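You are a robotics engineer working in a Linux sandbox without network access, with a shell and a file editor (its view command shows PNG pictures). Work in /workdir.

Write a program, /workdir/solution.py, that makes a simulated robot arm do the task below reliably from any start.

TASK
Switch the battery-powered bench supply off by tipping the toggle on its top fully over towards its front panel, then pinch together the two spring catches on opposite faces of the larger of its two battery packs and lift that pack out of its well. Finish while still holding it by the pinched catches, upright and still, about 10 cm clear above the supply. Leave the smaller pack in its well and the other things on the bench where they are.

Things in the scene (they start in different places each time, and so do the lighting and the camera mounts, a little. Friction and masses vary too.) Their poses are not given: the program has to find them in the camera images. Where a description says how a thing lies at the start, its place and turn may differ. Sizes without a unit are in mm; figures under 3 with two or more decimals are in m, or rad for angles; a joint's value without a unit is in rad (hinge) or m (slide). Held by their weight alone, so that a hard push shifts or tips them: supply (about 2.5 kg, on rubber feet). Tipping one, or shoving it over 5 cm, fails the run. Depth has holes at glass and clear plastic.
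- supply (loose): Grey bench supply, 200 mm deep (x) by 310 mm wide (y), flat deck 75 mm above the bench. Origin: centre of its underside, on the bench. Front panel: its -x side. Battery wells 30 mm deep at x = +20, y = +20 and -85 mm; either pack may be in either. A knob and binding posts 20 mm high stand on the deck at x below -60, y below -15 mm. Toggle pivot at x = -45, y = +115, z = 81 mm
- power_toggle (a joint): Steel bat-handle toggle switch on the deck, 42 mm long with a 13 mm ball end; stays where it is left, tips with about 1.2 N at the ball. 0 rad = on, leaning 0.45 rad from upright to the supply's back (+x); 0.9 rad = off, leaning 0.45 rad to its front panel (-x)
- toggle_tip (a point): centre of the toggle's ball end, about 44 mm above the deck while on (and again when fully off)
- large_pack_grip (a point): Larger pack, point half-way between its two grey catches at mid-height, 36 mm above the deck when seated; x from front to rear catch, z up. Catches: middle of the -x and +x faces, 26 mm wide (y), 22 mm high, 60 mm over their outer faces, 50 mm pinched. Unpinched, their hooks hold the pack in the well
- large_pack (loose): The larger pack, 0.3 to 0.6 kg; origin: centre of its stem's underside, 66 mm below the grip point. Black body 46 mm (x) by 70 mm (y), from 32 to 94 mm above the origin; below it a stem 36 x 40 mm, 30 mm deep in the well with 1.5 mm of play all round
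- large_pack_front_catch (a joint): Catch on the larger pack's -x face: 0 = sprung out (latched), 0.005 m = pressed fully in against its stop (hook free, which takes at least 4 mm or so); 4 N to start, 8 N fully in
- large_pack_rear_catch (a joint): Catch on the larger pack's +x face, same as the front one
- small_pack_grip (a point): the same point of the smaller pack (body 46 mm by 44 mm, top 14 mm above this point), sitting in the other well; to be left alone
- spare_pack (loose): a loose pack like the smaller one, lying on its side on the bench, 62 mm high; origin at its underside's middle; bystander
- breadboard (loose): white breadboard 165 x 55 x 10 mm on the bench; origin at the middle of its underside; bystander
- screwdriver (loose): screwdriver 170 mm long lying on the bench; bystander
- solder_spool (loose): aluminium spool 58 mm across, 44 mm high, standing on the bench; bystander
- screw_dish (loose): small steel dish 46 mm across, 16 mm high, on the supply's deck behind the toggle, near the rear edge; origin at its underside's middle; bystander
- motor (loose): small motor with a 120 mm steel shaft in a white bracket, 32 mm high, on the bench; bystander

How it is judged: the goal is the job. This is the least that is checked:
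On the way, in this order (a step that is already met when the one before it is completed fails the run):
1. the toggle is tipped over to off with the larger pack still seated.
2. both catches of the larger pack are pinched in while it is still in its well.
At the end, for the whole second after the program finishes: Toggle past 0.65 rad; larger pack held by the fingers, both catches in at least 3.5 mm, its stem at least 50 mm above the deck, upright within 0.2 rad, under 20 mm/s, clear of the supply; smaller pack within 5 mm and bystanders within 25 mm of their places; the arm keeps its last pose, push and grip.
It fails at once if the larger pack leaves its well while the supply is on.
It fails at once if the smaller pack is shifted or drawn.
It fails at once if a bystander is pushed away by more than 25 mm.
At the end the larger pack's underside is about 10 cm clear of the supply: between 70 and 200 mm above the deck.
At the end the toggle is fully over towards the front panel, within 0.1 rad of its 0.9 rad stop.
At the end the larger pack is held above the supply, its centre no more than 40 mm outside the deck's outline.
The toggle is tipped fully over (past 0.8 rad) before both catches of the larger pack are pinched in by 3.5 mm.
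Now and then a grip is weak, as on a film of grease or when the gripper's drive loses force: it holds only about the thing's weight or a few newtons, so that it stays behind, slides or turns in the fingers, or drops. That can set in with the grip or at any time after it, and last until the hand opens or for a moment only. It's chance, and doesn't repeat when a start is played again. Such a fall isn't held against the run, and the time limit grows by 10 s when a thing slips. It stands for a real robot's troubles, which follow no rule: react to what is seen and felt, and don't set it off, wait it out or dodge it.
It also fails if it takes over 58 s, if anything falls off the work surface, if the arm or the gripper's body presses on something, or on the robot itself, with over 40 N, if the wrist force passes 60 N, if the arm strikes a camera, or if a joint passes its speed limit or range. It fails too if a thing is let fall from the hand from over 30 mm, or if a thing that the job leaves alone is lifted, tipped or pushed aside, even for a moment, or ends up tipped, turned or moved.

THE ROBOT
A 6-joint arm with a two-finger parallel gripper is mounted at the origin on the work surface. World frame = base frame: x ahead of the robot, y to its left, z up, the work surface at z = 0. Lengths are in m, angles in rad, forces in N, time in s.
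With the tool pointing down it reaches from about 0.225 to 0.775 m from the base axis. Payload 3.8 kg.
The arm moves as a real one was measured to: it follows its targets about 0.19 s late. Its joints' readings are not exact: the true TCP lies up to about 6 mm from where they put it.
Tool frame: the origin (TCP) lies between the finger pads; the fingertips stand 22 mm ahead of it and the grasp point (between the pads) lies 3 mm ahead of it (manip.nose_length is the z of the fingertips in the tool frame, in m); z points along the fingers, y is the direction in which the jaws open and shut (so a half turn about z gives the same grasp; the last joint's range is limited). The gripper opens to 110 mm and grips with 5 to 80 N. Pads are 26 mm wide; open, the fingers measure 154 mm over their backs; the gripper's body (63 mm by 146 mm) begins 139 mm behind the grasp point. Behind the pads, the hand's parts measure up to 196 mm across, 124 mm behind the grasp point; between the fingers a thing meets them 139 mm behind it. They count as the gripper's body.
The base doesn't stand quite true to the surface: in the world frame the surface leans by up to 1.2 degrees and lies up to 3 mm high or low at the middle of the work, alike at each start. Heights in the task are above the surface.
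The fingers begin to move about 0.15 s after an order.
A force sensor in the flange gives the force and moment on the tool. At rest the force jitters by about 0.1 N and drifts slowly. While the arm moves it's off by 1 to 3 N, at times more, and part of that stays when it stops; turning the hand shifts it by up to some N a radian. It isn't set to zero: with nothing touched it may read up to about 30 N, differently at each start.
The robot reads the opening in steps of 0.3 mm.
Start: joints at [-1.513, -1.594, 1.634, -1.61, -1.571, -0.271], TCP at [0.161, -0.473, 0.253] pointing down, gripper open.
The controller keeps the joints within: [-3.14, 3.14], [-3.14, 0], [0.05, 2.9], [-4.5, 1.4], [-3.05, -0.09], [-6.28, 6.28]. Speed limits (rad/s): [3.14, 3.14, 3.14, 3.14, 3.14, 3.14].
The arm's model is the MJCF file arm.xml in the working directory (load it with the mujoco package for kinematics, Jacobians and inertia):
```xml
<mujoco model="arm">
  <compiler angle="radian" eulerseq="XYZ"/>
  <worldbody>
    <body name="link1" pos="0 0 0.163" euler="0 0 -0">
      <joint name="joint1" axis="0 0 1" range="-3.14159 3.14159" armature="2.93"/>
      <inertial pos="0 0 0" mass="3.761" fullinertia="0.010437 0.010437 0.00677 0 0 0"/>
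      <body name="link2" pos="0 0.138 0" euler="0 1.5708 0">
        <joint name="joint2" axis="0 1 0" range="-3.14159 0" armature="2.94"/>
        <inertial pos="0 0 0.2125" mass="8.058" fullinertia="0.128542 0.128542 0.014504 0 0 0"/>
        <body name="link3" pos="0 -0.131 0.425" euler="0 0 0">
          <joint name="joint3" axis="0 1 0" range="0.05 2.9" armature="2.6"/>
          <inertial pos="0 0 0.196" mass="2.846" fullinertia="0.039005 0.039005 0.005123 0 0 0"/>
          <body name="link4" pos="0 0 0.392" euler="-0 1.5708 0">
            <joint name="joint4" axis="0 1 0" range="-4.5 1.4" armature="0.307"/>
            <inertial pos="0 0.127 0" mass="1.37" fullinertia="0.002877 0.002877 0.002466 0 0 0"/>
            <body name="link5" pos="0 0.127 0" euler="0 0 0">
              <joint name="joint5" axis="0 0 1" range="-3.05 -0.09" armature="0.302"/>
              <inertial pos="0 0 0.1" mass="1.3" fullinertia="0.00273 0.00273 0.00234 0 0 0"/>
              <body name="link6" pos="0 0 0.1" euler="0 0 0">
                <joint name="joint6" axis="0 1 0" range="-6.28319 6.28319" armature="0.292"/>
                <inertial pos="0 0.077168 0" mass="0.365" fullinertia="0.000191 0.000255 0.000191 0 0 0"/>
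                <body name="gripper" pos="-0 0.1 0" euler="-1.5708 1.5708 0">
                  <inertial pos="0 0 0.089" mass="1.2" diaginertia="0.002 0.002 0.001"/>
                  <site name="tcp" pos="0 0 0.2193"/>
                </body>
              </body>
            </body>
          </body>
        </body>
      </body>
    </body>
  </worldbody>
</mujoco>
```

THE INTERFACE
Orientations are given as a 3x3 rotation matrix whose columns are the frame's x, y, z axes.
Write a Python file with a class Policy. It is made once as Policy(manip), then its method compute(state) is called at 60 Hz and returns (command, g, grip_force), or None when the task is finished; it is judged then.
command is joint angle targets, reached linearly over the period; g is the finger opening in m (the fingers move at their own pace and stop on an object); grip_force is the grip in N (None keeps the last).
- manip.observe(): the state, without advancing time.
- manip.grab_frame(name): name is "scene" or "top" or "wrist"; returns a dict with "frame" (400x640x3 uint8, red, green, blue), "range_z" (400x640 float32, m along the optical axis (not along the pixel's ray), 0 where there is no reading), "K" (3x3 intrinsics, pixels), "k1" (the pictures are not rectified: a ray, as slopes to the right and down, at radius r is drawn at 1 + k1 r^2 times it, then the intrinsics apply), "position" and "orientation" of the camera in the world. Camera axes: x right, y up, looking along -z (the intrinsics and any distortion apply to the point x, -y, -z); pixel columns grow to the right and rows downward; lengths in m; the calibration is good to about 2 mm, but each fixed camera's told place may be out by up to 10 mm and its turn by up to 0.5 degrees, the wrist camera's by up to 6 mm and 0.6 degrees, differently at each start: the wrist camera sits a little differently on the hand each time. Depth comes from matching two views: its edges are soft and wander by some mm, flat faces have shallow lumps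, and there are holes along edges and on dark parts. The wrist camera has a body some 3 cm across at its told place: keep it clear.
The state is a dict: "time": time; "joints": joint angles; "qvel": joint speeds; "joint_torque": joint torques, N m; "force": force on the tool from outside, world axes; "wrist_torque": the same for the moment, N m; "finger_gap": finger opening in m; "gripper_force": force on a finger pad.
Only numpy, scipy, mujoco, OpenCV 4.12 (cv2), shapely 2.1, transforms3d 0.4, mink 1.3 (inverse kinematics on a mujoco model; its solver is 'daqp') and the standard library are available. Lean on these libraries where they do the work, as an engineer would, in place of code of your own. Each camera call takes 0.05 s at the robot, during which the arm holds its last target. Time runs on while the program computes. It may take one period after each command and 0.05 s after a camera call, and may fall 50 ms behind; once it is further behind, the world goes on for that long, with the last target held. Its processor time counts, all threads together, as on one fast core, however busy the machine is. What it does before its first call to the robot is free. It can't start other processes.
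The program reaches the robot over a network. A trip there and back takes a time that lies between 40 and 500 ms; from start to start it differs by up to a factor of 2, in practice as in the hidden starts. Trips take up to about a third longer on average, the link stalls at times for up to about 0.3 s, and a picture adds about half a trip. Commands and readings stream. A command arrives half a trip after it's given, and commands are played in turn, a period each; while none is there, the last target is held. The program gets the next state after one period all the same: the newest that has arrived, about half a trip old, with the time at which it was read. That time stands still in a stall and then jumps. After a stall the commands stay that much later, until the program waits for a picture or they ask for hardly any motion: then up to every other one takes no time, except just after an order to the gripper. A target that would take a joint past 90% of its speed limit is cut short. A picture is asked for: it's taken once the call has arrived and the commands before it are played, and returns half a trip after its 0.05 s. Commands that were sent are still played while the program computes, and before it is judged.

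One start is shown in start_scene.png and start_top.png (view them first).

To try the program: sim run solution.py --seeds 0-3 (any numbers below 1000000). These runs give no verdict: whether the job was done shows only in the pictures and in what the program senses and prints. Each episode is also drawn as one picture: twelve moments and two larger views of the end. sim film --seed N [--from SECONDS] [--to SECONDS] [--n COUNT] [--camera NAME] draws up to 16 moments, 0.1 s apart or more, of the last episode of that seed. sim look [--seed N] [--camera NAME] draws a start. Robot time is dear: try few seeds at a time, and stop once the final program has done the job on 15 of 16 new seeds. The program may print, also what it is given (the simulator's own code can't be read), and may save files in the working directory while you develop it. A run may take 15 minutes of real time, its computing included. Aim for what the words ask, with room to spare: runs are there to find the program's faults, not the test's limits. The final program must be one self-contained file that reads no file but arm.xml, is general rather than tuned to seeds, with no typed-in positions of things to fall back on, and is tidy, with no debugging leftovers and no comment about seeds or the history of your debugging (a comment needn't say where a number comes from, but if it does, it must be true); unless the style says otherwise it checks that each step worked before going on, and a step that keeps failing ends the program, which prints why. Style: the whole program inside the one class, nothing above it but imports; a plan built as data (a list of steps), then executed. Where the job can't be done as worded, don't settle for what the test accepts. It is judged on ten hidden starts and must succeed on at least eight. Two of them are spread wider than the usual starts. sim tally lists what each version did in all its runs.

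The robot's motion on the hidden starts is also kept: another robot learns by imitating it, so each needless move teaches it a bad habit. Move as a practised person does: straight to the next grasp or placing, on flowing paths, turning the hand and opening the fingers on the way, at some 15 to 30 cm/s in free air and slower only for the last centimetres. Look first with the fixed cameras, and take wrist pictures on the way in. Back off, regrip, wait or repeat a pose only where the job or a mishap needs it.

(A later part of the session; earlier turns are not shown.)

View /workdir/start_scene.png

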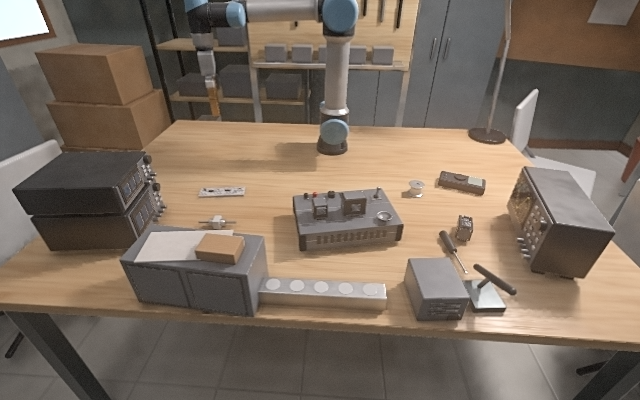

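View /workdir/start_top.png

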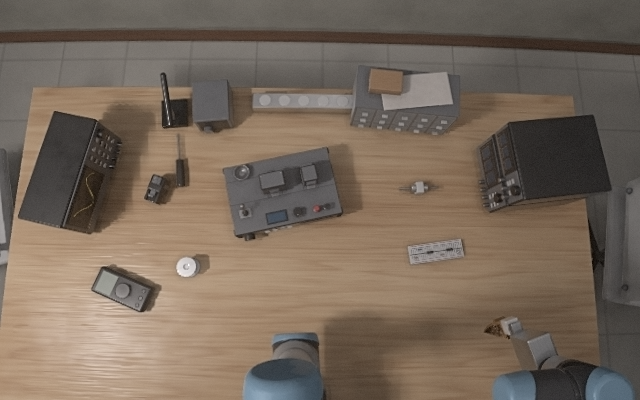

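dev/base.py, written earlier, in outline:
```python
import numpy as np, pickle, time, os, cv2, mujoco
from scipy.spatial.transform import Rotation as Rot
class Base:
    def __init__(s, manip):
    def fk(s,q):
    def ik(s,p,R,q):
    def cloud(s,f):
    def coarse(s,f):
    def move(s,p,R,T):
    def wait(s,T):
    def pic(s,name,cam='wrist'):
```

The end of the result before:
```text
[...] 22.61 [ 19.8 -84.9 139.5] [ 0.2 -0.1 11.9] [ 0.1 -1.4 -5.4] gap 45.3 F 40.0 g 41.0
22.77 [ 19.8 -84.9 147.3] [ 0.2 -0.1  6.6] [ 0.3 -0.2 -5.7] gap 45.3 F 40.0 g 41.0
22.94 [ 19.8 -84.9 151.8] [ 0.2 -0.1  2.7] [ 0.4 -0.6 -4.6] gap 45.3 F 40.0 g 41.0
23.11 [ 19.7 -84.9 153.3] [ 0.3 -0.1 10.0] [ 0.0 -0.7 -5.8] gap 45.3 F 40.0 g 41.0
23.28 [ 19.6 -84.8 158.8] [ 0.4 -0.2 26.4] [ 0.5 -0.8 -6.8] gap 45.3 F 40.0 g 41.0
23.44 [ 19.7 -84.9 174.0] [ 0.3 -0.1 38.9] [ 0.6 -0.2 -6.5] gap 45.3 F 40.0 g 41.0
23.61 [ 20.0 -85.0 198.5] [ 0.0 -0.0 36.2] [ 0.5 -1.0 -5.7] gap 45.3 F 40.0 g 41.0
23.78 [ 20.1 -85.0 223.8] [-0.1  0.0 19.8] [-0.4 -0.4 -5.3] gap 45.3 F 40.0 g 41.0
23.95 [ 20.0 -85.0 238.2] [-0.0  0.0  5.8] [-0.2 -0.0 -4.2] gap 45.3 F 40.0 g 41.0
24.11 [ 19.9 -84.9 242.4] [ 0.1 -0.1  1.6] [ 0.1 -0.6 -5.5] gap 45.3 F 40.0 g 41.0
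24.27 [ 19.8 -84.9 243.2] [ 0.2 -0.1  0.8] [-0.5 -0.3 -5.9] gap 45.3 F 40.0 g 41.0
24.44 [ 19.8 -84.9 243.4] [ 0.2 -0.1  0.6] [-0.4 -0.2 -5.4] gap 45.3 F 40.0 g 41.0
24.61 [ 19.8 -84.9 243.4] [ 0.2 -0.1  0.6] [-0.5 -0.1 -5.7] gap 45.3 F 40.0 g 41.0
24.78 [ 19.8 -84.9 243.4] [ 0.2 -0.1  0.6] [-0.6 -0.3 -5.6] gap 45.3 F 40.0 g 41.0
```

```bash
cd /workdir; cat > dev/v5.py <<'E'
import pickle,glob,numpy as np,cv2,sys
sys.path.insert(0,'dev')
from base import Base
B=Base(None);rows=[]
for p in sorted(glob.glob('data/e2*')):
  d=pickle.load(open(p,'rb'));r=[]
  for k in ['pushed','pushed2','up','grip','held']:
    f=d['pics'][k];P=(B.cloud(f)-d['o'])@d['R'];a,R=B.fk(f['st']['joints']);z=((a-d['o'])@d['R'])[2]
    h=np.clip((P[...,2]-z+.07)/.14*255,0,255).astype('u1');c=cv2.applyColorMap(h,cv2.COLORMAP_TURBO);c[f['range_z']==0]=0
    r.append(cv2.resize(np.vstack([x[120:320,230:460] for x in(f['frame'][...,::-1],c)]),None,fx=1.8,fy=1.8))
  rows.append(np.hstack(r))
cv2.imwrite('pics/a.png',np.vstack(rows))
E
python dev/v5.py
```

View /workdir/pics/a.png

View /workdir/pics/film_11_4.png

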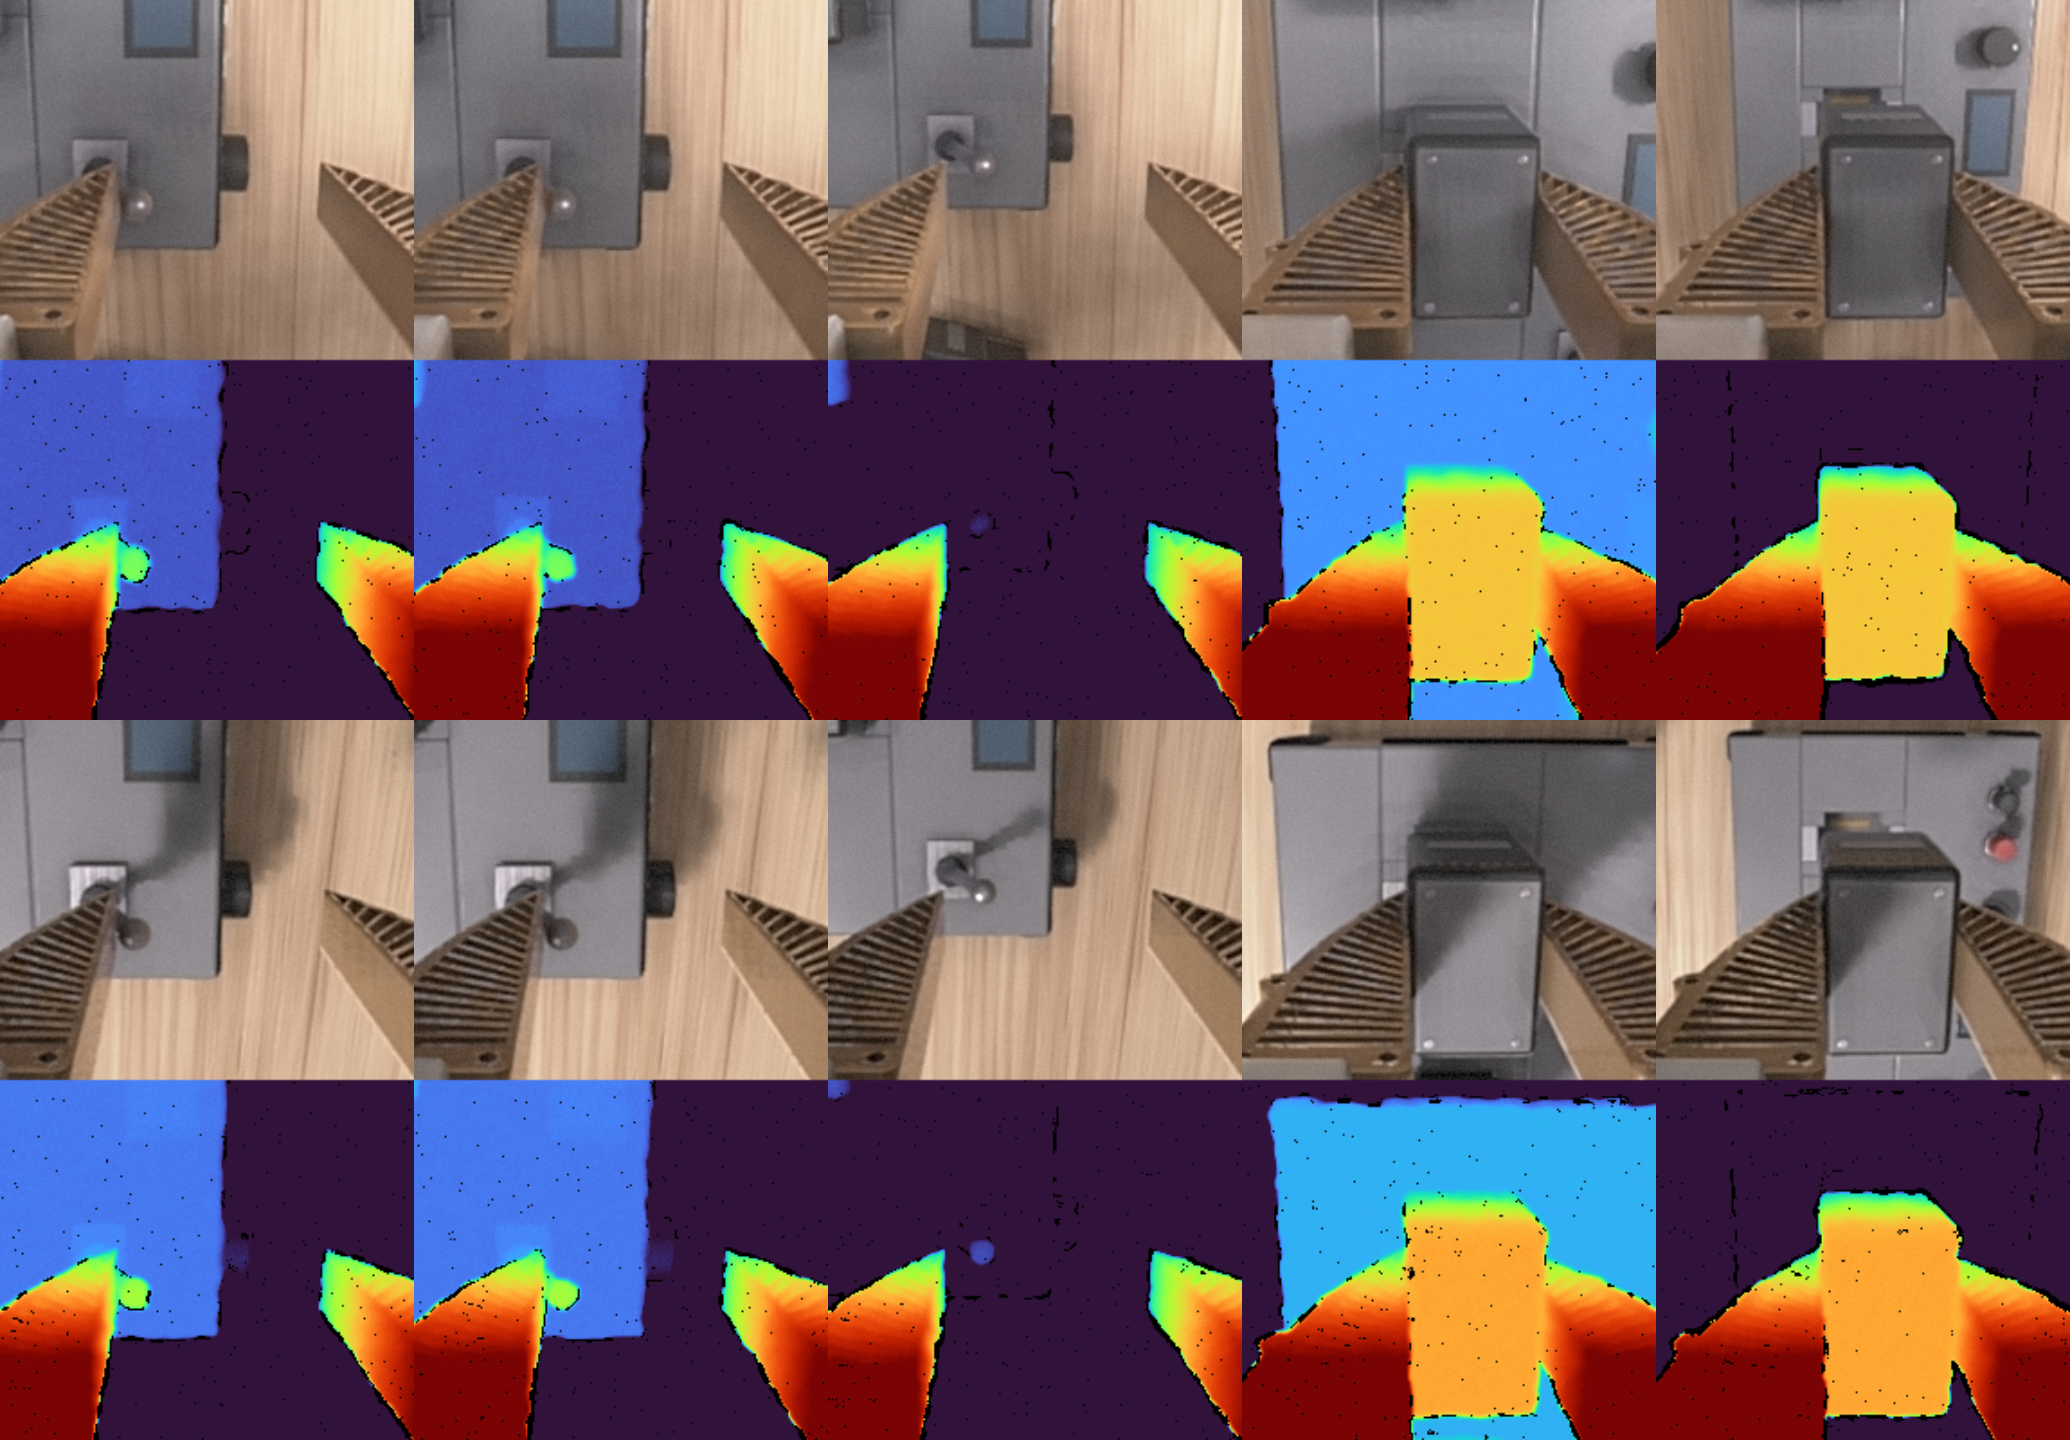

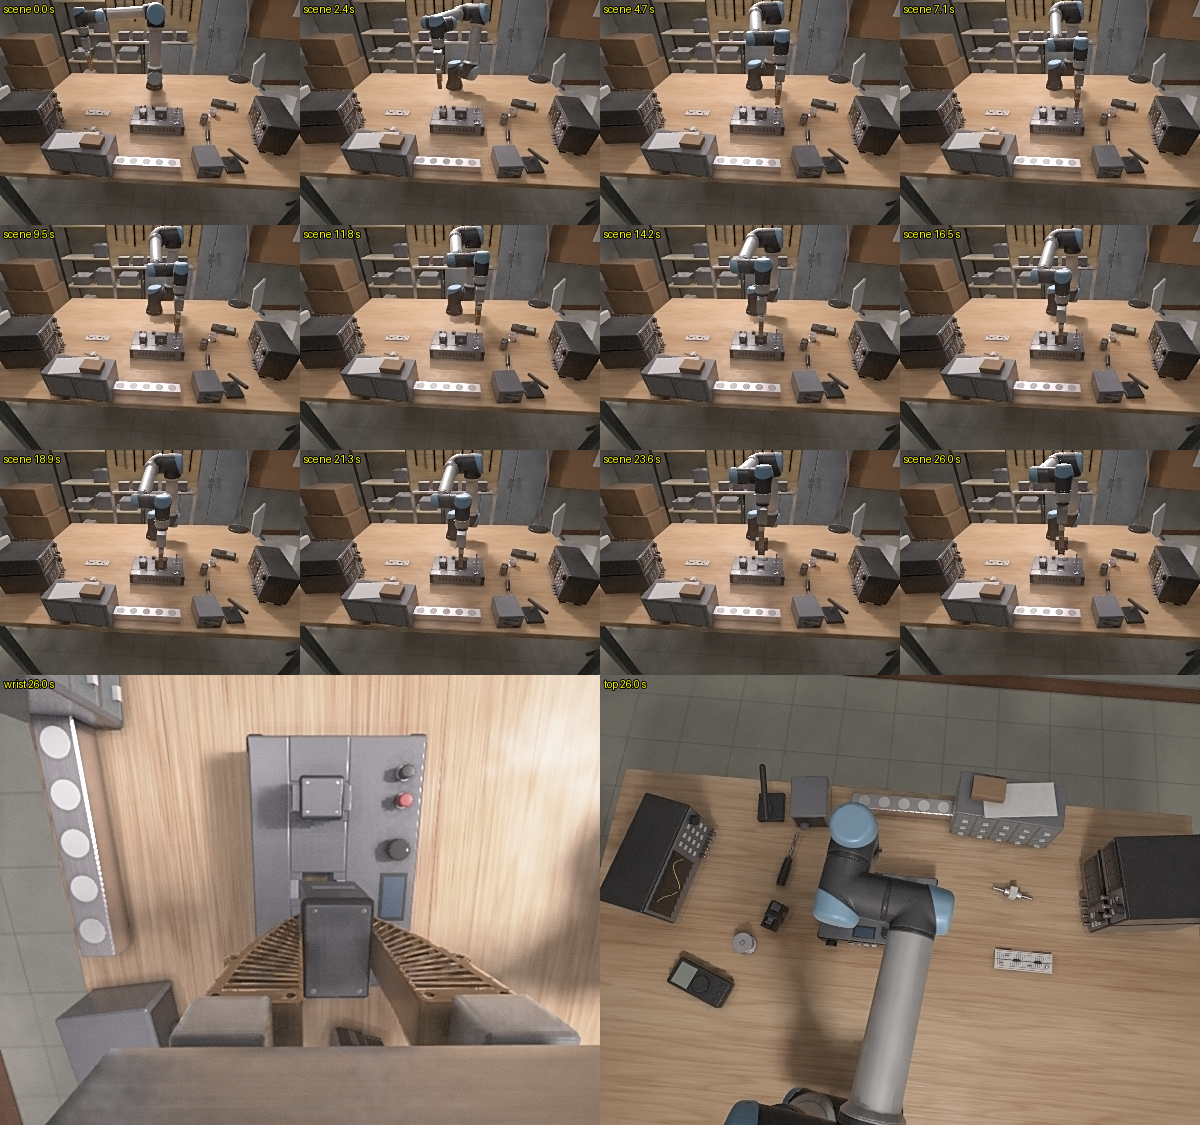

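```bash
cd /workdir; cat > solution.py <<'E'
import cv2
import mujoco
import numpy as np
from scipy.spatial.transform import Rotation


class Policy:
    """Switches the bench supply off, then pinches its larger pack and lifts it out.

    Poses are 4x4 matrices; units are m, rad, N and s. The supply's frame is the task's.
    A pack's frame has its origin at the grip point. Each step of the plan is a generator
    that yields once per control period and raises Failed if its check does not pass.
    """

    class Failed(Exception):
        """A step did not have the effect it should have."""

    RATE = 60

    # The supply, in its own frame.
    DECK_HALF = np.array([0.100, 0.155])
    DECK_Z = 0.075
    WELLS = np.array([[0.020, 0.020], [0.020, -0.085]])
    WELL_DEPTH = 0.030
    PIVOT = np.array([-0.045, 0.115, 0.081])
    TOGGLE_LENGTH = 0.042
    TOGGLE_LEAN = 0.45
    BALL_RADIUS = 0.0065

    # The larger pack, about its grip point.
    PACK_SIZE = np.array([0.046, 0.070])
    PACK_TOP = 0.028
    PACK_BOTTOM = 0.066
    SEATED_Z = DECK_Z - WELL_DEPTH + PACK_BOTTOM

    # The hand. Its jaws close along the x of the supply or pack, the camera on the -y side.
    HAND_DOWN = np.array([[0.0, 1.0, 0.0], [1.0, 0.0, 0.0], [0.0, 0.0, -1.0]])
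    FINGER_SIDE = -0.012        # tool x of the fingers' side as the wrist camera sees it
    FINGER_ROOT = -0.100        # tool z of the ledge at the fingers' root
    OPENING = 0.085
    SQUEEZE = 0.035
    GRIP_FORCE = 35.0
    PINCHED_GAP = (0.0438, 0.0485)  # the pads give, so the reading is under the catches' 50 mm

    # Motion.
    FAST, NEAR, SLOW, CREEP = 0.27, 0.15, 0.06, 0.008
    TURN_SPEED = 1.0
    LOOK_FROM = np.array([-0.060, 0.040, 0.215])
    TRAVEL_Z = 0.185
    CLEARANCE = 0.100

    def __init__(self, manip):
        self.manip = manip
        self.model = mujoco.MjModel.from_xml_path("arm.xml")
        self.data = mujoco.MjData(self.model)
        self.random = np.random.default_rng(0)
        self.rays = {}
        self.state = self.joints = self.target = None
        self.opening, self.force = 0.110, self.GRIP_FORCE
        self.told_mount = self.mount = None     # the wrist camera in the tool frame
        self.supply = self.well = self.pack = self.up = None
        self.grasp = self.in_hand = self.pinched_gap = None

        # A step that fails runs its remedies; the plan then goes on from its "resume" step.
        regrip = dict(remedies=[self.put_back, self.find_pack_again], resume="reach")
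        self.plan = [
            dict(name="calibrate", run=self.calibrate_wrist_camera, tries=3),
            dict(name="survey", run=self.find_supply, tries=3),
            dict(name="look", run=self.look_closely, tries=3),
            dict(name="switch off", run=self.tip_toggle, tries=3,
                 remedies=[self.rise], resume="look"),
            dict(name="reach", run=self.reach_for_pack, tries=3,
                 remedies=[self.find_pack_again]),
            dict(name="pinch", run=self.pinch_catches, tries=4, **regrip),
            dict(name="lift", run=self.lift_pack, tries=4, **regrip),
            dict(name="hold", run=self.check_hold, tries=4, **regrip),
        ]
        self.runner = self.execute()

    # ------------------------------------------------------------------ running the plan

    def compute(self, state):
        self.state = state
        if self.joints is None:
            self.joints = np.array(state["joints"])
            self.target = self.hand_at(self.joints)
        try:
            next(self.runner)
        except StopIteration:
            return None
        return self.joints.copy(), self.opening, self.force

    def execute(self):
        names = [step["name"] for step in self.plan]
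        failures = dict.fromkeys(names, 0)
        index = 0
        while index < len(self.plan):
            step = self.plan[index]
            name = step["name"]
            try:
                yield from step["run"]()
                index += 1
                continue
            except self.Failed as reason:
                failures[name] += 1
                print(f"{self.state['time']:.1f} s: step '{name}' failed: {reason}")
            if failures[name] >= step["tries"]:
                print(f"Giving up: step '{name}' failed {failures[name]} times.")
                return
            try:
                for remedy in step.get("remedies", []):
                    yield from remedy()
            except self.Failed as reason:
                print(f"Giving up: no way to recover from step '{name}': {reason}")
                return
            index = names.index(step.get("resume", name))
        print("Done: the supply is off and the larger pack is held above it.")

    def require(self, condition, reason):
        if not condition:
            raise self.Failed(reason)

    # ------------------------------------------------------------------ steps

    def calibrate_wrist_camera(self):
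        """Finds the wrist camera's true place on the hand from its view of the open fingers."""
        picture = self.manip.grab_frame("wrist")
        self.told_mount = np.linalg.inv(self.target) @ self.camera_pose(picture)
        points = self.transform(self.told_mount, self.depth_points("wrist", picture))
        x, y, z = points[points[..., 2] < 0].T
        half = self.state["finger_gap"] / 2
        blade, across = z > -0.060, np.abs(x + 0.002) < 0.006
        dy = np.mean([self.commonest(y[blade & across & (np.abs(y - face) < 0.010)])
                      for face in (half, -half)])
        behind_pad = np.abs(y - dy) - half
        side = blade & (np.abs(behind_pad - 0.008) < 0.005) & (np.abs(x - self.FINGER_SIDE) < 0.012)
        dx = self.commonest(x[side]) - self.FINGER_SIDE
        root = ((np.abs(behind_pad - 0.006) < 0.004) & (np.abs(x - dx + 0.002) < 0.005)
                & (np.abs(z - self.FINGER_ROOT) < 0.012))
        dz = self.commonest(z[root]) - self.FINGER_ROOT
        self.mount = self.pose([-dx, -dy, -dz]) @ self.told_mount
        yield

    def find_supply(self):
        """Finds the supply, its front and the larger pack's well in the top camera's depth."""
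        picture = self.manip.grab_frame("top")
        points = self.transform(self.camera_pose(picture), self.depth_points("top", picture))
        points = points[np.hypot(points[..., 0], points[..., 1]) < 1.0]
        bench = self.level_frame(np.eye(4), points[np.abs(points[:, 2]) < 0.03][::8], 0.005)
        outline = bench @ self.match_outline(self.transform(np.linalg.inv(bench), points))
        frames = [outline, outline @ self.pose(turn=[0, 0, np.pi])]
        tops = [self.pack_heights(frame, points) for frame in frames]
        best = np.argmax([heights.min() for heights in tops])
        self.require(tops[best].min() > 0.030, "no supply with two packs in the top picture")
        self.supply, self.up = frames[best], bench[:3, 2]
        yield

    def look_closely(self):
        """Carries the hand towards the toggle and measures the supply on the way in."""
        self.opening = self.OPENING
        yield from self.move([(self.over_supply(self.LOOK_FROM), self.FAST)])
        points, _ = self.wrist_view()
        self.supply = self.fit_deck(points)
        heights = self.pack_heights(self.supply, points)
        larger = self.SEATED_Z + self.PACK_TOP - self.DECK_Z
        self.require(abs(heights.max() - larger) < 0.006 and heights.min() < larger - 0.007,
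                     "the two packs are not seen seated in their wells")
        self.well = self.WELLS[heights.argmax()]
        self.pack = self.seat()

    def tip_toggle(self):
        """Draws the toggle over with the pad of the rear finger, until its stop is felt."""
        throw = self.TOGGLE_LENGTH * np.sin(self.TOGGLE_LEAN)
        ball_z = self.PIVOT[2] + self.TOGGLE_LENGTH * np.cos(self.TOGGLE_LEAN)

        def pad_behind(ball_x, above=0.0):
            x = self.PIVOT[0] + ball_x + self.BALL_RADIUS - self.OPENING / 2
            z = ball_z - 0.011 + self.manip.nose_length + above
            return self.over_supply([x, self.PIVOT[1], z])

        def at_stop():
            return self.state["gripper_force"] > 2.2

        bumped = self.force_guard(14.0)
        stopped = yield from self.move([(pad_behind(throw + 0.013, 0.040), self.FAST),
                                        (pad_behind(throw + 0.013), self.NEAR),
                                        (pad_behind(0.006 - throw), self.SLOW),
                                        (pad_behind(-throw), self.SLOW / 2)], bumped)
        self.require(not stopped, "the hand met something on its way to the toggle's stop")
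        yield from self.wait(0.5, at_stop)
        if not at_stop():
            yield from self.move([(pad_behind(-throw - 0.006), self.CREEP)], at_stop, blend=0.1)
        felt = at_stop()
        points, hand = self.wrist_view()
        self.supply, before = self.fit_deck(points), self.supply
        lean = self.toggle_lean(points, hand)
        self.require(felt, "the toggle's stop was not felt")
        self.require(lean is None or lean > self.TOGGLE_LEAN - 0.09, "the toggle is not fully over")
        if np.linalg.norm(self.supply[:3, 3] - before[:3, 3]) < 0.004:
            self.supply = before    # it has not moved, and the earlier view showed all of it
        self.pack = self.seat()

    def reach_for_pack(self):
        """Swings over to the pack and lowers the open fingers on either side of its catches."""
        self.opening = self.OPENING
        self.grasp = self.pack @ self.pose(rotation=self.HAND_DOWN)
        above = self.grasp @ self.pose([0, 0, self.SEATED_Z - self.TRAVEL_Z])
        path = [(above, self.FAST), (self.grasp @ self.pose([0, 0, -0.015]), self.NEAR),
                (self.grasp, self.SLOW)]
        here = self.in_supply(self.target[:3, 3])
        if here[2] < self.TRAVEL_Z - 0.010:
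            path.insert(0, (self.over_supply([here[0] + 0.012, here[1], self.TRAVEL_Z]), self.FAST))
        stopped = yield from self.move(path, self.force_guard(20.0))
        self.require(not stopped, "the hand met something on its way to the pack")

    def pinch_catches(self):
        """Closes on the catches, and checks by the gap and by sight that both are pressed in."""
        def pinched():
            return (self.state["gripper_force"] > 0.8 * self.GRIP_FORCE
                    and self.state["finger_gap"] < self.PINCHED_GAP[1])

        self.in_hand = None
        for self.opening in np.linspace(self.OPENING, self.SQUEEZE, int(0.4 * self.RATE)):
            yield
        yield from self.wait(1.0, pinched)
        self.in_hand = self.held_pack()
        yield
        self.pinched_gap = self.state["finger_gap"]
        self.require(pinched() and self.pinched_gap > self.PINCHED_GAP[0],
                     f"the catches are not pinched (gap {1000 * self.pinched_gap:.1f} mm)")
        self.require(self.in_hand is not None and np.linalg.norm(self.in_hand[:3, 3]) < 0.009,
                     "the pads are not on the middle of the catches")

    def lift_pack(self):
        """Draws the pack straight up along the axis of its well."""
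        up = self.up + self.supply[:3, 2]
        up /= np.linalg.norm(up)
        rise = self.DECK_Z + self.CLEARANCE + self.PACK_BOTTOM - self.in_supply(self.pack[:3, 3])[2]
        snagged = self.force_guard(22.0)
        stopped = yield from self.move(
            [(self.pose(0.020 * up) @ self.target, self.SLOW),
             (self.pose(rise * up) @ self.target, self.NEAR)],
            lambda: snagged() or self.grip_changed())
        self.require(not stopped, "the pack snagged" if snagged() else "the grip gave way")

    def check_hold(self):
        """Lets the arm come to rest and checks that the pack has not moved in the fingers."""
        yield from self.wait(1.0, lambda: self.arrived() or self.grip_changed())
        seen = self.held_pack()
        yield
        self.require(seen is not None and not self.grip_changed(), "the grip gave way")
        slid, turned = self.difference(self.in_hand, seen)
        self.require(slid < 0.003 and turned < 0.07,
                     f"the pack slid {1000 * slid:.0f} mm and turned {turned:.2f} rad in the fingers")

    # ------------------------------------------------------------------ remedies

    def rise(self):
        here = self.in_supply(self.target[:3, 3])
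        if here[2] < self.TRAVEL_Z:
            yield from self.move([(self.pose((self.TRAVEL_Z - here[2]) * self.up) @ self.target,
                                   self.NEAR)])

    def put_back(self):
        """If the pack is still between the fingers, lowers it to its seat; then lets go."""
        seen = self.held_pack()
        yield
        if seen is not None and self.state["gripper_force"] > 1.0:
            yield from self.move([(self.pack @ np.linalg.inv(seen), self.SLOW)], self.force_guard(10.0))
        self.opening = self.OPENING
        yield from self.wait(1.0, lambda: self.state["finger_gap"] > self.OPENING - 0.005)

    def find_pack_again(self):
        yield from self.rise()
        points, hand = self.wrist_view()
        self.supply = self.fit_deck(points)
        self.pack = self.seat()

    # ------------------------------------------------------------------ feeling

    def force_guard(self, limit):
        """A test of whether the force on the hand has changed by over the limit since now."""
        start = np.array(self.state["force"])
        return lambda: np.linalg.norm(self.state["force"] - start) > limit

    def grip_changed(self):
        return (abs(self.state["finger_gap"] - self.pinched_gap) > 0.0015
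                or self.state["gripper_force"] < 0.5 * self.GRIP_FORCE)

    def arrived(self):
        return self.difference(self.hand_at(self.state["joints"]), self.target)[0] < 0.003

    # ------------------------------------------------------------------ seeing

    def depth_points(self, name, picture):
        """The picture as points in its camera's frame, NaN where there is no reading."""
        depth = picture["range_z"]
        if name not in self.rays:
            K = np.asarray(picture["K"], np.float32)
            rows, columns = np.indices(depth.shape, np.float32)
            x, y = (columns - K[0, 2]) / K[0, 0], (rows - K[1, 2]) / K[1, 1]
            drawn, stretch = float(picture["k1"]) * (x * x + y * y), 1.0
            for _ in range(5):
                stretch = 1 + drawn / stretch ** 2
            self.rays[name] = np.dstack([x / stretch, -y / stretch, -np.ones_like(x)])
        return self.rays[name] * np.where(depth > 0, depth, np.float32("nan"))[..., None]

    def camera_pose(self, picture):
        return self.pose(picture["position"], rotation=picture["orientation"])

    def wrist_view(self):
        """Takes a wrist picture. Returns its points and the hand's pose, both in the world."""
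        picture = self.manip.grab_frame("wrist")
        hand = self.camera_pose(picture) @ np.linalg.inv(self.told_mount)
        return self.transform(hand @ self.mount, self.depth_points("wrist", picture)), hand

    def commonest(self, values):
        """The centre of the densest cluster among measurements of a flat face."""
        self.require(len(values) > 30, "the fingers are not seen in the wrist picture")
        counts, edges = np.histogram(values, np.arange(values.min(), values.max() + 0.002, 0.001))
        centre = edges[counts.argmax()] + 0.0005
        for _ in range(5):
            centre = values[np.abs(values - centre) < 0.0015].mean()
        return centre

    def level_frame(self, frame, points, tolerance):
        """Moves and tilts a frame so that its xy plane fits most of the points, given in it."""
        self.require(len(points) > 100, "a flat surface is not where it should be")
        design = np.c_[points[:, :2], np.ones(len(points))]
        error = points[:, 2] - np.median(points[:, 2])
        for width in (4, 2, 1, 1):
            keep = np.abs(error) < width * tolerance
            plane = np.linalg.lstsq(design[keep], points[keep, 2], rcond=None)[0]
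            error = points[:, 2] - design @ plane
        return frame @ self.pose([0, 0, plane[2]], turn=[plane[1], -plane[0], 0])

    def match_outline(self, points):
        """Where on the bench a deck-sized, deck-high rectangle fits best, up to a half turn."""
        cell, corner, shape = 0.006, np.array([-0.1, -0.8]), (184, 267)
        cells = np.round((points[:, :2] - corner) / cell).astype(int)
        inside = np.all((cells >= 0) & (cells < shape), axis=1)
        cells, z = cells[inside], points[inside, 2]
        evidence = np.zeros(shape, np.float32)
        evidence[tuple(cells[z < self.DECK_Z - 0.025].T)] = -1
        evidence[tuple(cells[np.abs(z - self.DECK_Z) < 0.012].T)] = 1
        x, y = np.mgrid[-35:36, -35:36] * cell
        matches = []
        for yaw in np.radians(np.arange(0, 180, 3)):
            c, s = np.cos(yaw), np.sin(yaw)
            beyond = np.maximum(np.abs(c * x + s * y) - self.DECK_HALF[0],
                                np.abs(c * y - s * x) - self.DECK_HALF[1])
            template = (np.clip(-beyond / cell, -1, 1) * (beyond < 0.020)).astype(np.float32)
            scores = cv2.filter2D(evidence, -1, template, borderType=cv2.BORDER_CONSTANT)
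            _, score, _, (column, row) = cv2.minMaxLoc(scores)
            matches.append((score, row, column, yaw))
        _, row, column, yaw = max(matches)
        return self.pose([*(corner + cell * np.array([row, column])), 0], turn=[0, 0, yaw])

    def pack_heights(self, supply, points):
        """The height above the deck of whatever is over each well."""
        points = self.transform(np.linalg.inv(supply), points).reshape(-1, 3)
        x, y, z = points[points[:, 2] < self.DECK_Z + 0.090].T
        tops = [z[np.hypot(x - well[0], y - well[1]) < 0.015] for well in self.WELLS]
        return np.array([np.median(top) - self.DECK_Z if len(top) > 10 else 0.0 for top in tops])

    def fit_deck(self, points):
        """Refines the supply's pose from the deck's plane and those of its edges in view."""
        deck = self.supply @ self.pose([0, 0, self.DECK_Z])
        local = self.transform(np.linalg.inv(deck), points[::3, ::3]).reshape(-1, 3)
        deck = self.level_frame(deck, local[np.all(np.abs(local) < [*self.DECK_HALF, 0.025], axis=1)],
                                0.002)

        local = self.transform(np.linalg.inv(deck), points)
        flat, low = np.abs(local[..., 2]) < 0.005, local[..., 2] < -0.030
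        solid = cv2.morphologyEx(flat.astype(np.uint8), cv2.MORPH_CLOSE, np.ones((3, 3)))
        rim = local[flat & (cv2.erode(solid, np.ones((3, 3))) == 0)
                    & (cv2.dilate(low.astype(np.uint8), np.ones((11, 11))) > 0)]
        change = np.eye(4)
        for width in (0.030, 0.015, 0.008, 0.004, 0.004):
            xy = self.transform(np.linalg.inv(change), rim)[:, :2]
            beyond = np.abs(xy) - (self.DECK_HALF - 0.0015)     # soft depth edges look set back
            normal = np.eye(2)[beyond.argmax(axis=1)] * np.sign(xy)
            error = beyond.max(axis=1)
            near = np.abs(error) < width
            self.require(np.all(np.abs(normal[near]).sum(axis=0) > 25), "the deck's edges are not seen")
            design = np.c_[normal, xy[:, 0] * normal[:, 1] - xy[:, 1] * normal[:, 0]]
            dx, dy, yaw = np.linalg.lstsq(design[near], error[near], rcond=None)[0]
            change = change @ self.pose([dx, dy, 0], turn=[0, 0, yaw])
        return deck @ change @ self.pose([0, 0, -self.DECK_Z])

    def toggle_lean(self, points, hand):
        """The toggle's lean towards the front panel, or None if its ball is not seen."""
        between_pads = np.abs(self.transform(np.linalg.inv(hand), points)[..., 1]) < self.OPENING / 2 - 0.002
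        x, y, z = (self.in_supply(points[between_pads]) - self.PIVOT).T
        ball = (np.abs(y) < 0.012) & (z > 0.035) & (np.abs(np.hypot(x, z) - self.TOGGLE_LENGTH) < 0.010)
        if ball.sum() < 15:
            return None
        return np.arcsin(np.clip(-np.median(x[ball]) / self.TOGGLE_LENGTH, -1, 1))

    def top_face(self, points, upright):
        """The biggest flat face among the points that looks roughly up in the given frame.

        Returns a frame on its centre, x along its shorter side, and its size; or None.
        """
        if len(points) < 150:
            return None
        points = self.transform(np.linalg.inv(upright), points)
        sample = points[self.random.integers(len(points), size=600)]
        a, b, c = sample.reshape(3, -1, 3)
        normals = np.cross(b - a, c - a)
        normals /= np.linalg.norm(normals, axis=1, keepdims=True) + 1e-12
        offsets = np.sum(normals * a, axis=1)
        votes = np.sum(np.abs(sample @ normals.T - offsets) < 0.0015, axis=0)
        best = np.argmax(votes * (np.abs(normals[:, 2]) > 0.7))
        normal, centre = normals[best], a[best]
        for _ in range(3):
            face = points[np.abs((points - centre) @ normal) < 0.002]
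            if len(face) < 150:
                return None
            centre = face.mean(axis=0)
            normal = np.linalg.eigh(np.cov(face.T))[1][:, 0]
        tilt = Rotation.align_vectors([normal * np.sign(normal[2])], [[0, 0, 1]])[0]
        frame = self.pose(centre, rotation=tilt.as_matrix())

        cell = 0.001
        cells = np.round(self.transform(np.linalg.inv(frame), face)[:, :2] / cell).astype(int)
        corner = cells.min(axis=0) - 5
        image = np.zeros(np.ptp(cells, axis=0)[::-1] + 11, np.uint8)
        image[tuple((cells - corner).T[::-1])] = 1
        image = cv2.morphologyEx(image, cv2.MORPH_CLOSE, np.ones((4, 4)))
        image = cv2.morphologyEx(image, cv2.MORPH_OPEN, np.ones((9, 9)))
        contours = cv2.findContours(image, cv2.RETR_EXTERNAL, cv2.CHAIN_APPROX_SIMPLE)[0]
        if not contours:
            return None
        middle, size, degrees = cv2.minAreaRect(max(contours, key=cv2.contourArea))
        yaw = np.radians((degrees + 90 * (size[0] > size[1]) + 90) % 180 - 90)
        frame = frame @ self.pose([*((middle + corner) * cell), 0], turn=[0, 0, yaw])
        return upright @ frame, np.sort(size) * cell

    def held_pack(self):
        """Takes a wrist picture. Returns the pack's pose in the tool frame, if it is there."""
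        points, hand = self.wrist_view()
        points = self.transform(np.linalg.inv(hand), points)
        points = points[np.all(np.abs(points + [0, 0, 0.018]) < [0.060, 0.020, 0.042], axis=-1)]
        found = self.top_face(points, self.pose(rotation=self.HAND_DOWN.T))
        if found is None or abs(found[1][1] - self.PACK_SIZE[1]) > 0.012:
            return None
        pack = found[0] @ self.pose([0, 0, -self.PACK_TOP])
        # The pads square the pack up and centre it, so only its slide and its tilt are free.
        tilt = np.arctan2(-pack[0, 2], -pack[2, 2])
        return self.pose([pack[0, 3], 0, pack[2, 3]], turn=[0, tilt, 0]) @ self.pose(rotation=self.HAND_DOWN.T)

    # ------------------------------------------------------------------ moving

    def move(self, path, stop=None, blend=0.4):
        """Follows (pose, speed) legs with rounded corners. Returns whether stop() cut it short."""
        poses = [self.target] + [pose for pose, _ in path]
        start = Rotation.from_matrix(self.target[:3, :3])
        knots = np.array([[*pose[:3, 3], *(Rotation.from_matrix(pose[:3, :3]) * start.inv()).as_rotvec()]
                          for pose in poses])
        legs = np.diff(knots, axis=0)
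        durations = np.maximum(np.linalg.norm(legs[:, :3], axis=1) / [speed for _, speed in path],
                               np.linalg.norm(legs[:, 3:], axis=1) / self.TURN_SPEED)
        times = np.r_[0, np.cumsum(durations)] * self.RATE
        window = np.hanning(int(blend * self.RATE) + 2)[1:-1]
        ticks = np.arange(2 - len(window), np.ceil(times[-1]) + len(window))
        samples = [np.convolve(np.interp(ticks, times, column), window / window.sum(), "valid")
                   for column in knots.T]
        for sample in np.transpose(samples):
            if stop is not None and stop():
                return True
            self.aim(self.pose(sample[:3], rotation=(Rotation.from_rotvec(sample[3:]) * start).as_matrix()))
            yield
        return False

    def wait(self, seconds, until):
        for _ in range(int(seconds * self.RATE)):
            if until():
                return
            yield

    def aim(self, target):
        """Sets the joint targets for a hand pose close to the last one."""
        joints, jacobian = self.joints, np.zeros((6, 6))
        for _ in range(2):
            hand = self.hand_at(joints)
            mujoco.mj_comPos(self.model, self.data)
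            mujoco.mj_jacSite(self.model, self.data, jacobian[:3], jacobian[3:], 0)
            error = np.r_[target[:3, 3] - hand[:3, 3],
                          Rotation.from_matrix(target[:3, :3] @ hand[:3, :3].T).as_rotvec()]
            joints = joints + np.linalg.solve(jacobian.T @ jacobian + 1e-6 * np.eye(6), jacobian.T @ error)
        low, high = self.model.jnt_range.T
        self.require(np.all((joints > low + 0.03) & (joints < high - 0.03))
                     and np.abs(joints - self.joints).max() * self.RATE < 2.6, "the pose is out of reach")
        self.joints, self.target = joints, target

    def hand_at(self, joints):
        self.data.qpos[:] = joints
        mujoco.mj_kinematics(self.model, self.data)
        return self.pose(self.data.site_xpos[0], rotation=self.data.site_xmat[0].reshape(3, 3))

    # ------------------------------------------------------------------ frames

    def seat(self):
        """The pose of the larger pack when it is seated in its well."""
        return self.supply @ self.pose([*self.well, self.SEATED_Z])

    def over_supply(self, position):
        """The pose of the hand, pointing down, at a position in the supply's frame."""
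        return self.supply @ self.pose(position, rotation=self.HAND_DOWN)

    def in_supply(self, points):
        return self.transform(np.linalg.inv(self.supply), points)

    @staticmethod
    def pose(position=(0, 0, 0), turn=(0, 0, 0), rotation=None):
        matrix = np.eye(4)
        matrix[:3, :3] = Rotation.from_rotvec(turn).as_matrix() if rotation is None else rotation
        matrix[:3, 3] = position
        return matrix

    @staticmethod
    def transform(pose, points):
        pose = pose.astype(points.dtype)
        return (points.reshape(-1, 3) @ pose[:3, :3].T + pose[:3, 3]).reshape(points.shape)

    @staticmethod
    def difference(a, b):
        """The distance and the angle between two poses."""
        return (np.linalg.norm(a[:3, 3] - b[:3, 3]),
                Rotation.from_matrix(a[:3, :3].T @ b[:3, :3]).magnitude())
E
cat > dev/off.py <<'E'
import pickle,glob,numpy as np,sys,time
sys.path.insert(0,'.')
from solution import Policy
np.set_printoptions(precision=2,suppress=True,linewidth=200)
class M:
    nose_length=.022
    def grab_frame(s,n): return s.f
for p in sorted(glob.glob('data/e[12]*')):
    d=pickle.load(open(p,'rb'));m=M();P=Policy(m);pc=d['pics'];print(p)
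    P.state=pc['start']['st'];P.target=P.hand_at(P.state['joints'])
    t=time.process_time();m.f=pc['start'];list(P.calibrate_wrist_camera());print('off',(P.told_mount-P.mount)[:3,3]*1000,time.process_time()-t)
    t=time.process_time();m.f=pc['top'];list(P.find_supply());print(P.supply[:3,3]*1000,P.supply[1,0],time.process_time()-t)
    for k in pc:
        if k in('start','top'):continue
        t=time.process_time();m.f=pc[k];pts,h=P.wrist_view();S=P.fit_deck(pts)
        if k=='fly':P.supply=S
        print(k,S[:3,3]*1000,S[1,0]*1000,S[:2,2]*1000,P.pack_heights(S,pts)*1000,P.toggle_lean(pts,h),'%.3f'%(time.process_time()-t))
        if k in('grip','held'):
            t=time.process_time();x=P.held_pack();print('   ',x[:3,3]*1000,x[0,2]*1000,time.process_time()-t)
E
OMP_NUM_THREADS=1 python dev/off.py
```

```text
data/e1_539_46.pkl
off [-0.52  1.01  3.68] 0.02909346300000004
[541.98  46.01  -2.98] 2.7087173729560357e-05 1.062371169
fly [549.38  39.69   3.24] -20.64622146373492 [-18.06   8.26] [64.59 50.66] -0.381963218868932 0.050
fly2 [549.45  39.41   3.22] -21.535702602373078 [-17.48   7.81] [64.65 50.77] -0.3908925372977507 0.044
tog [550.17  39.95   3.18] -20.54979773754514 [-17.53   7.25] [64.72  0.  ] -0.4088775046145473 0.042
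tog2 [549.87  40.11   3.07] -20.332999161991637 [-17.26   7.56] [64.69  0.  ] -0.38912492963808953 0.043
pack [549.66  38.56   2.82] -20.49608301666422 [-17.4   7.9] [64.71 50.76] -0.5086199928610676 0.041
g90 [549.73  38.39   2.82] -20.597241014752058 [-16.89   7.81] [64.72 50.77] -0.5090091828337141 0.043
g50 [549.59  38.6    2.85] -18.525819523718052 [-17.5    7.57] [64.74 50.79] -0.5158961992286797 0.043
g0 [549.57  38.83   2.9 ] -17.4591235668531 [-16.74   6.94] [64.77 50.74] None 0.046
Traceback (most recent call last):
  File "/workdir/dev/off.py", line 15, in <module>
    t=time.process_time();m.f=pc[k];pts,h=P.wrist_view();S=P.fit_deck(pts)
                                                           ~~~~~~~~~~^^^^^
  File "/workdir/solution.py", line 385, in fit_deck
    self.require(np.all(np.abs(normal[near]).sum(axis=0) > 25), "the deck's edges are not seen")
    ~~~~~~~~~~~~^^^^^^^^^^^^^^^^^^^^^^^^^^^^^^^^^^^^^^^^^^^^^^^^^^^^^^^^^^^^^^^^^^^^^^^^^^^^^^^^
  File "/workdir/solution.py", line 121, in require
    raise self.Failed(reason)
solution.Policy.Failed: the deck's edges are not seen
```

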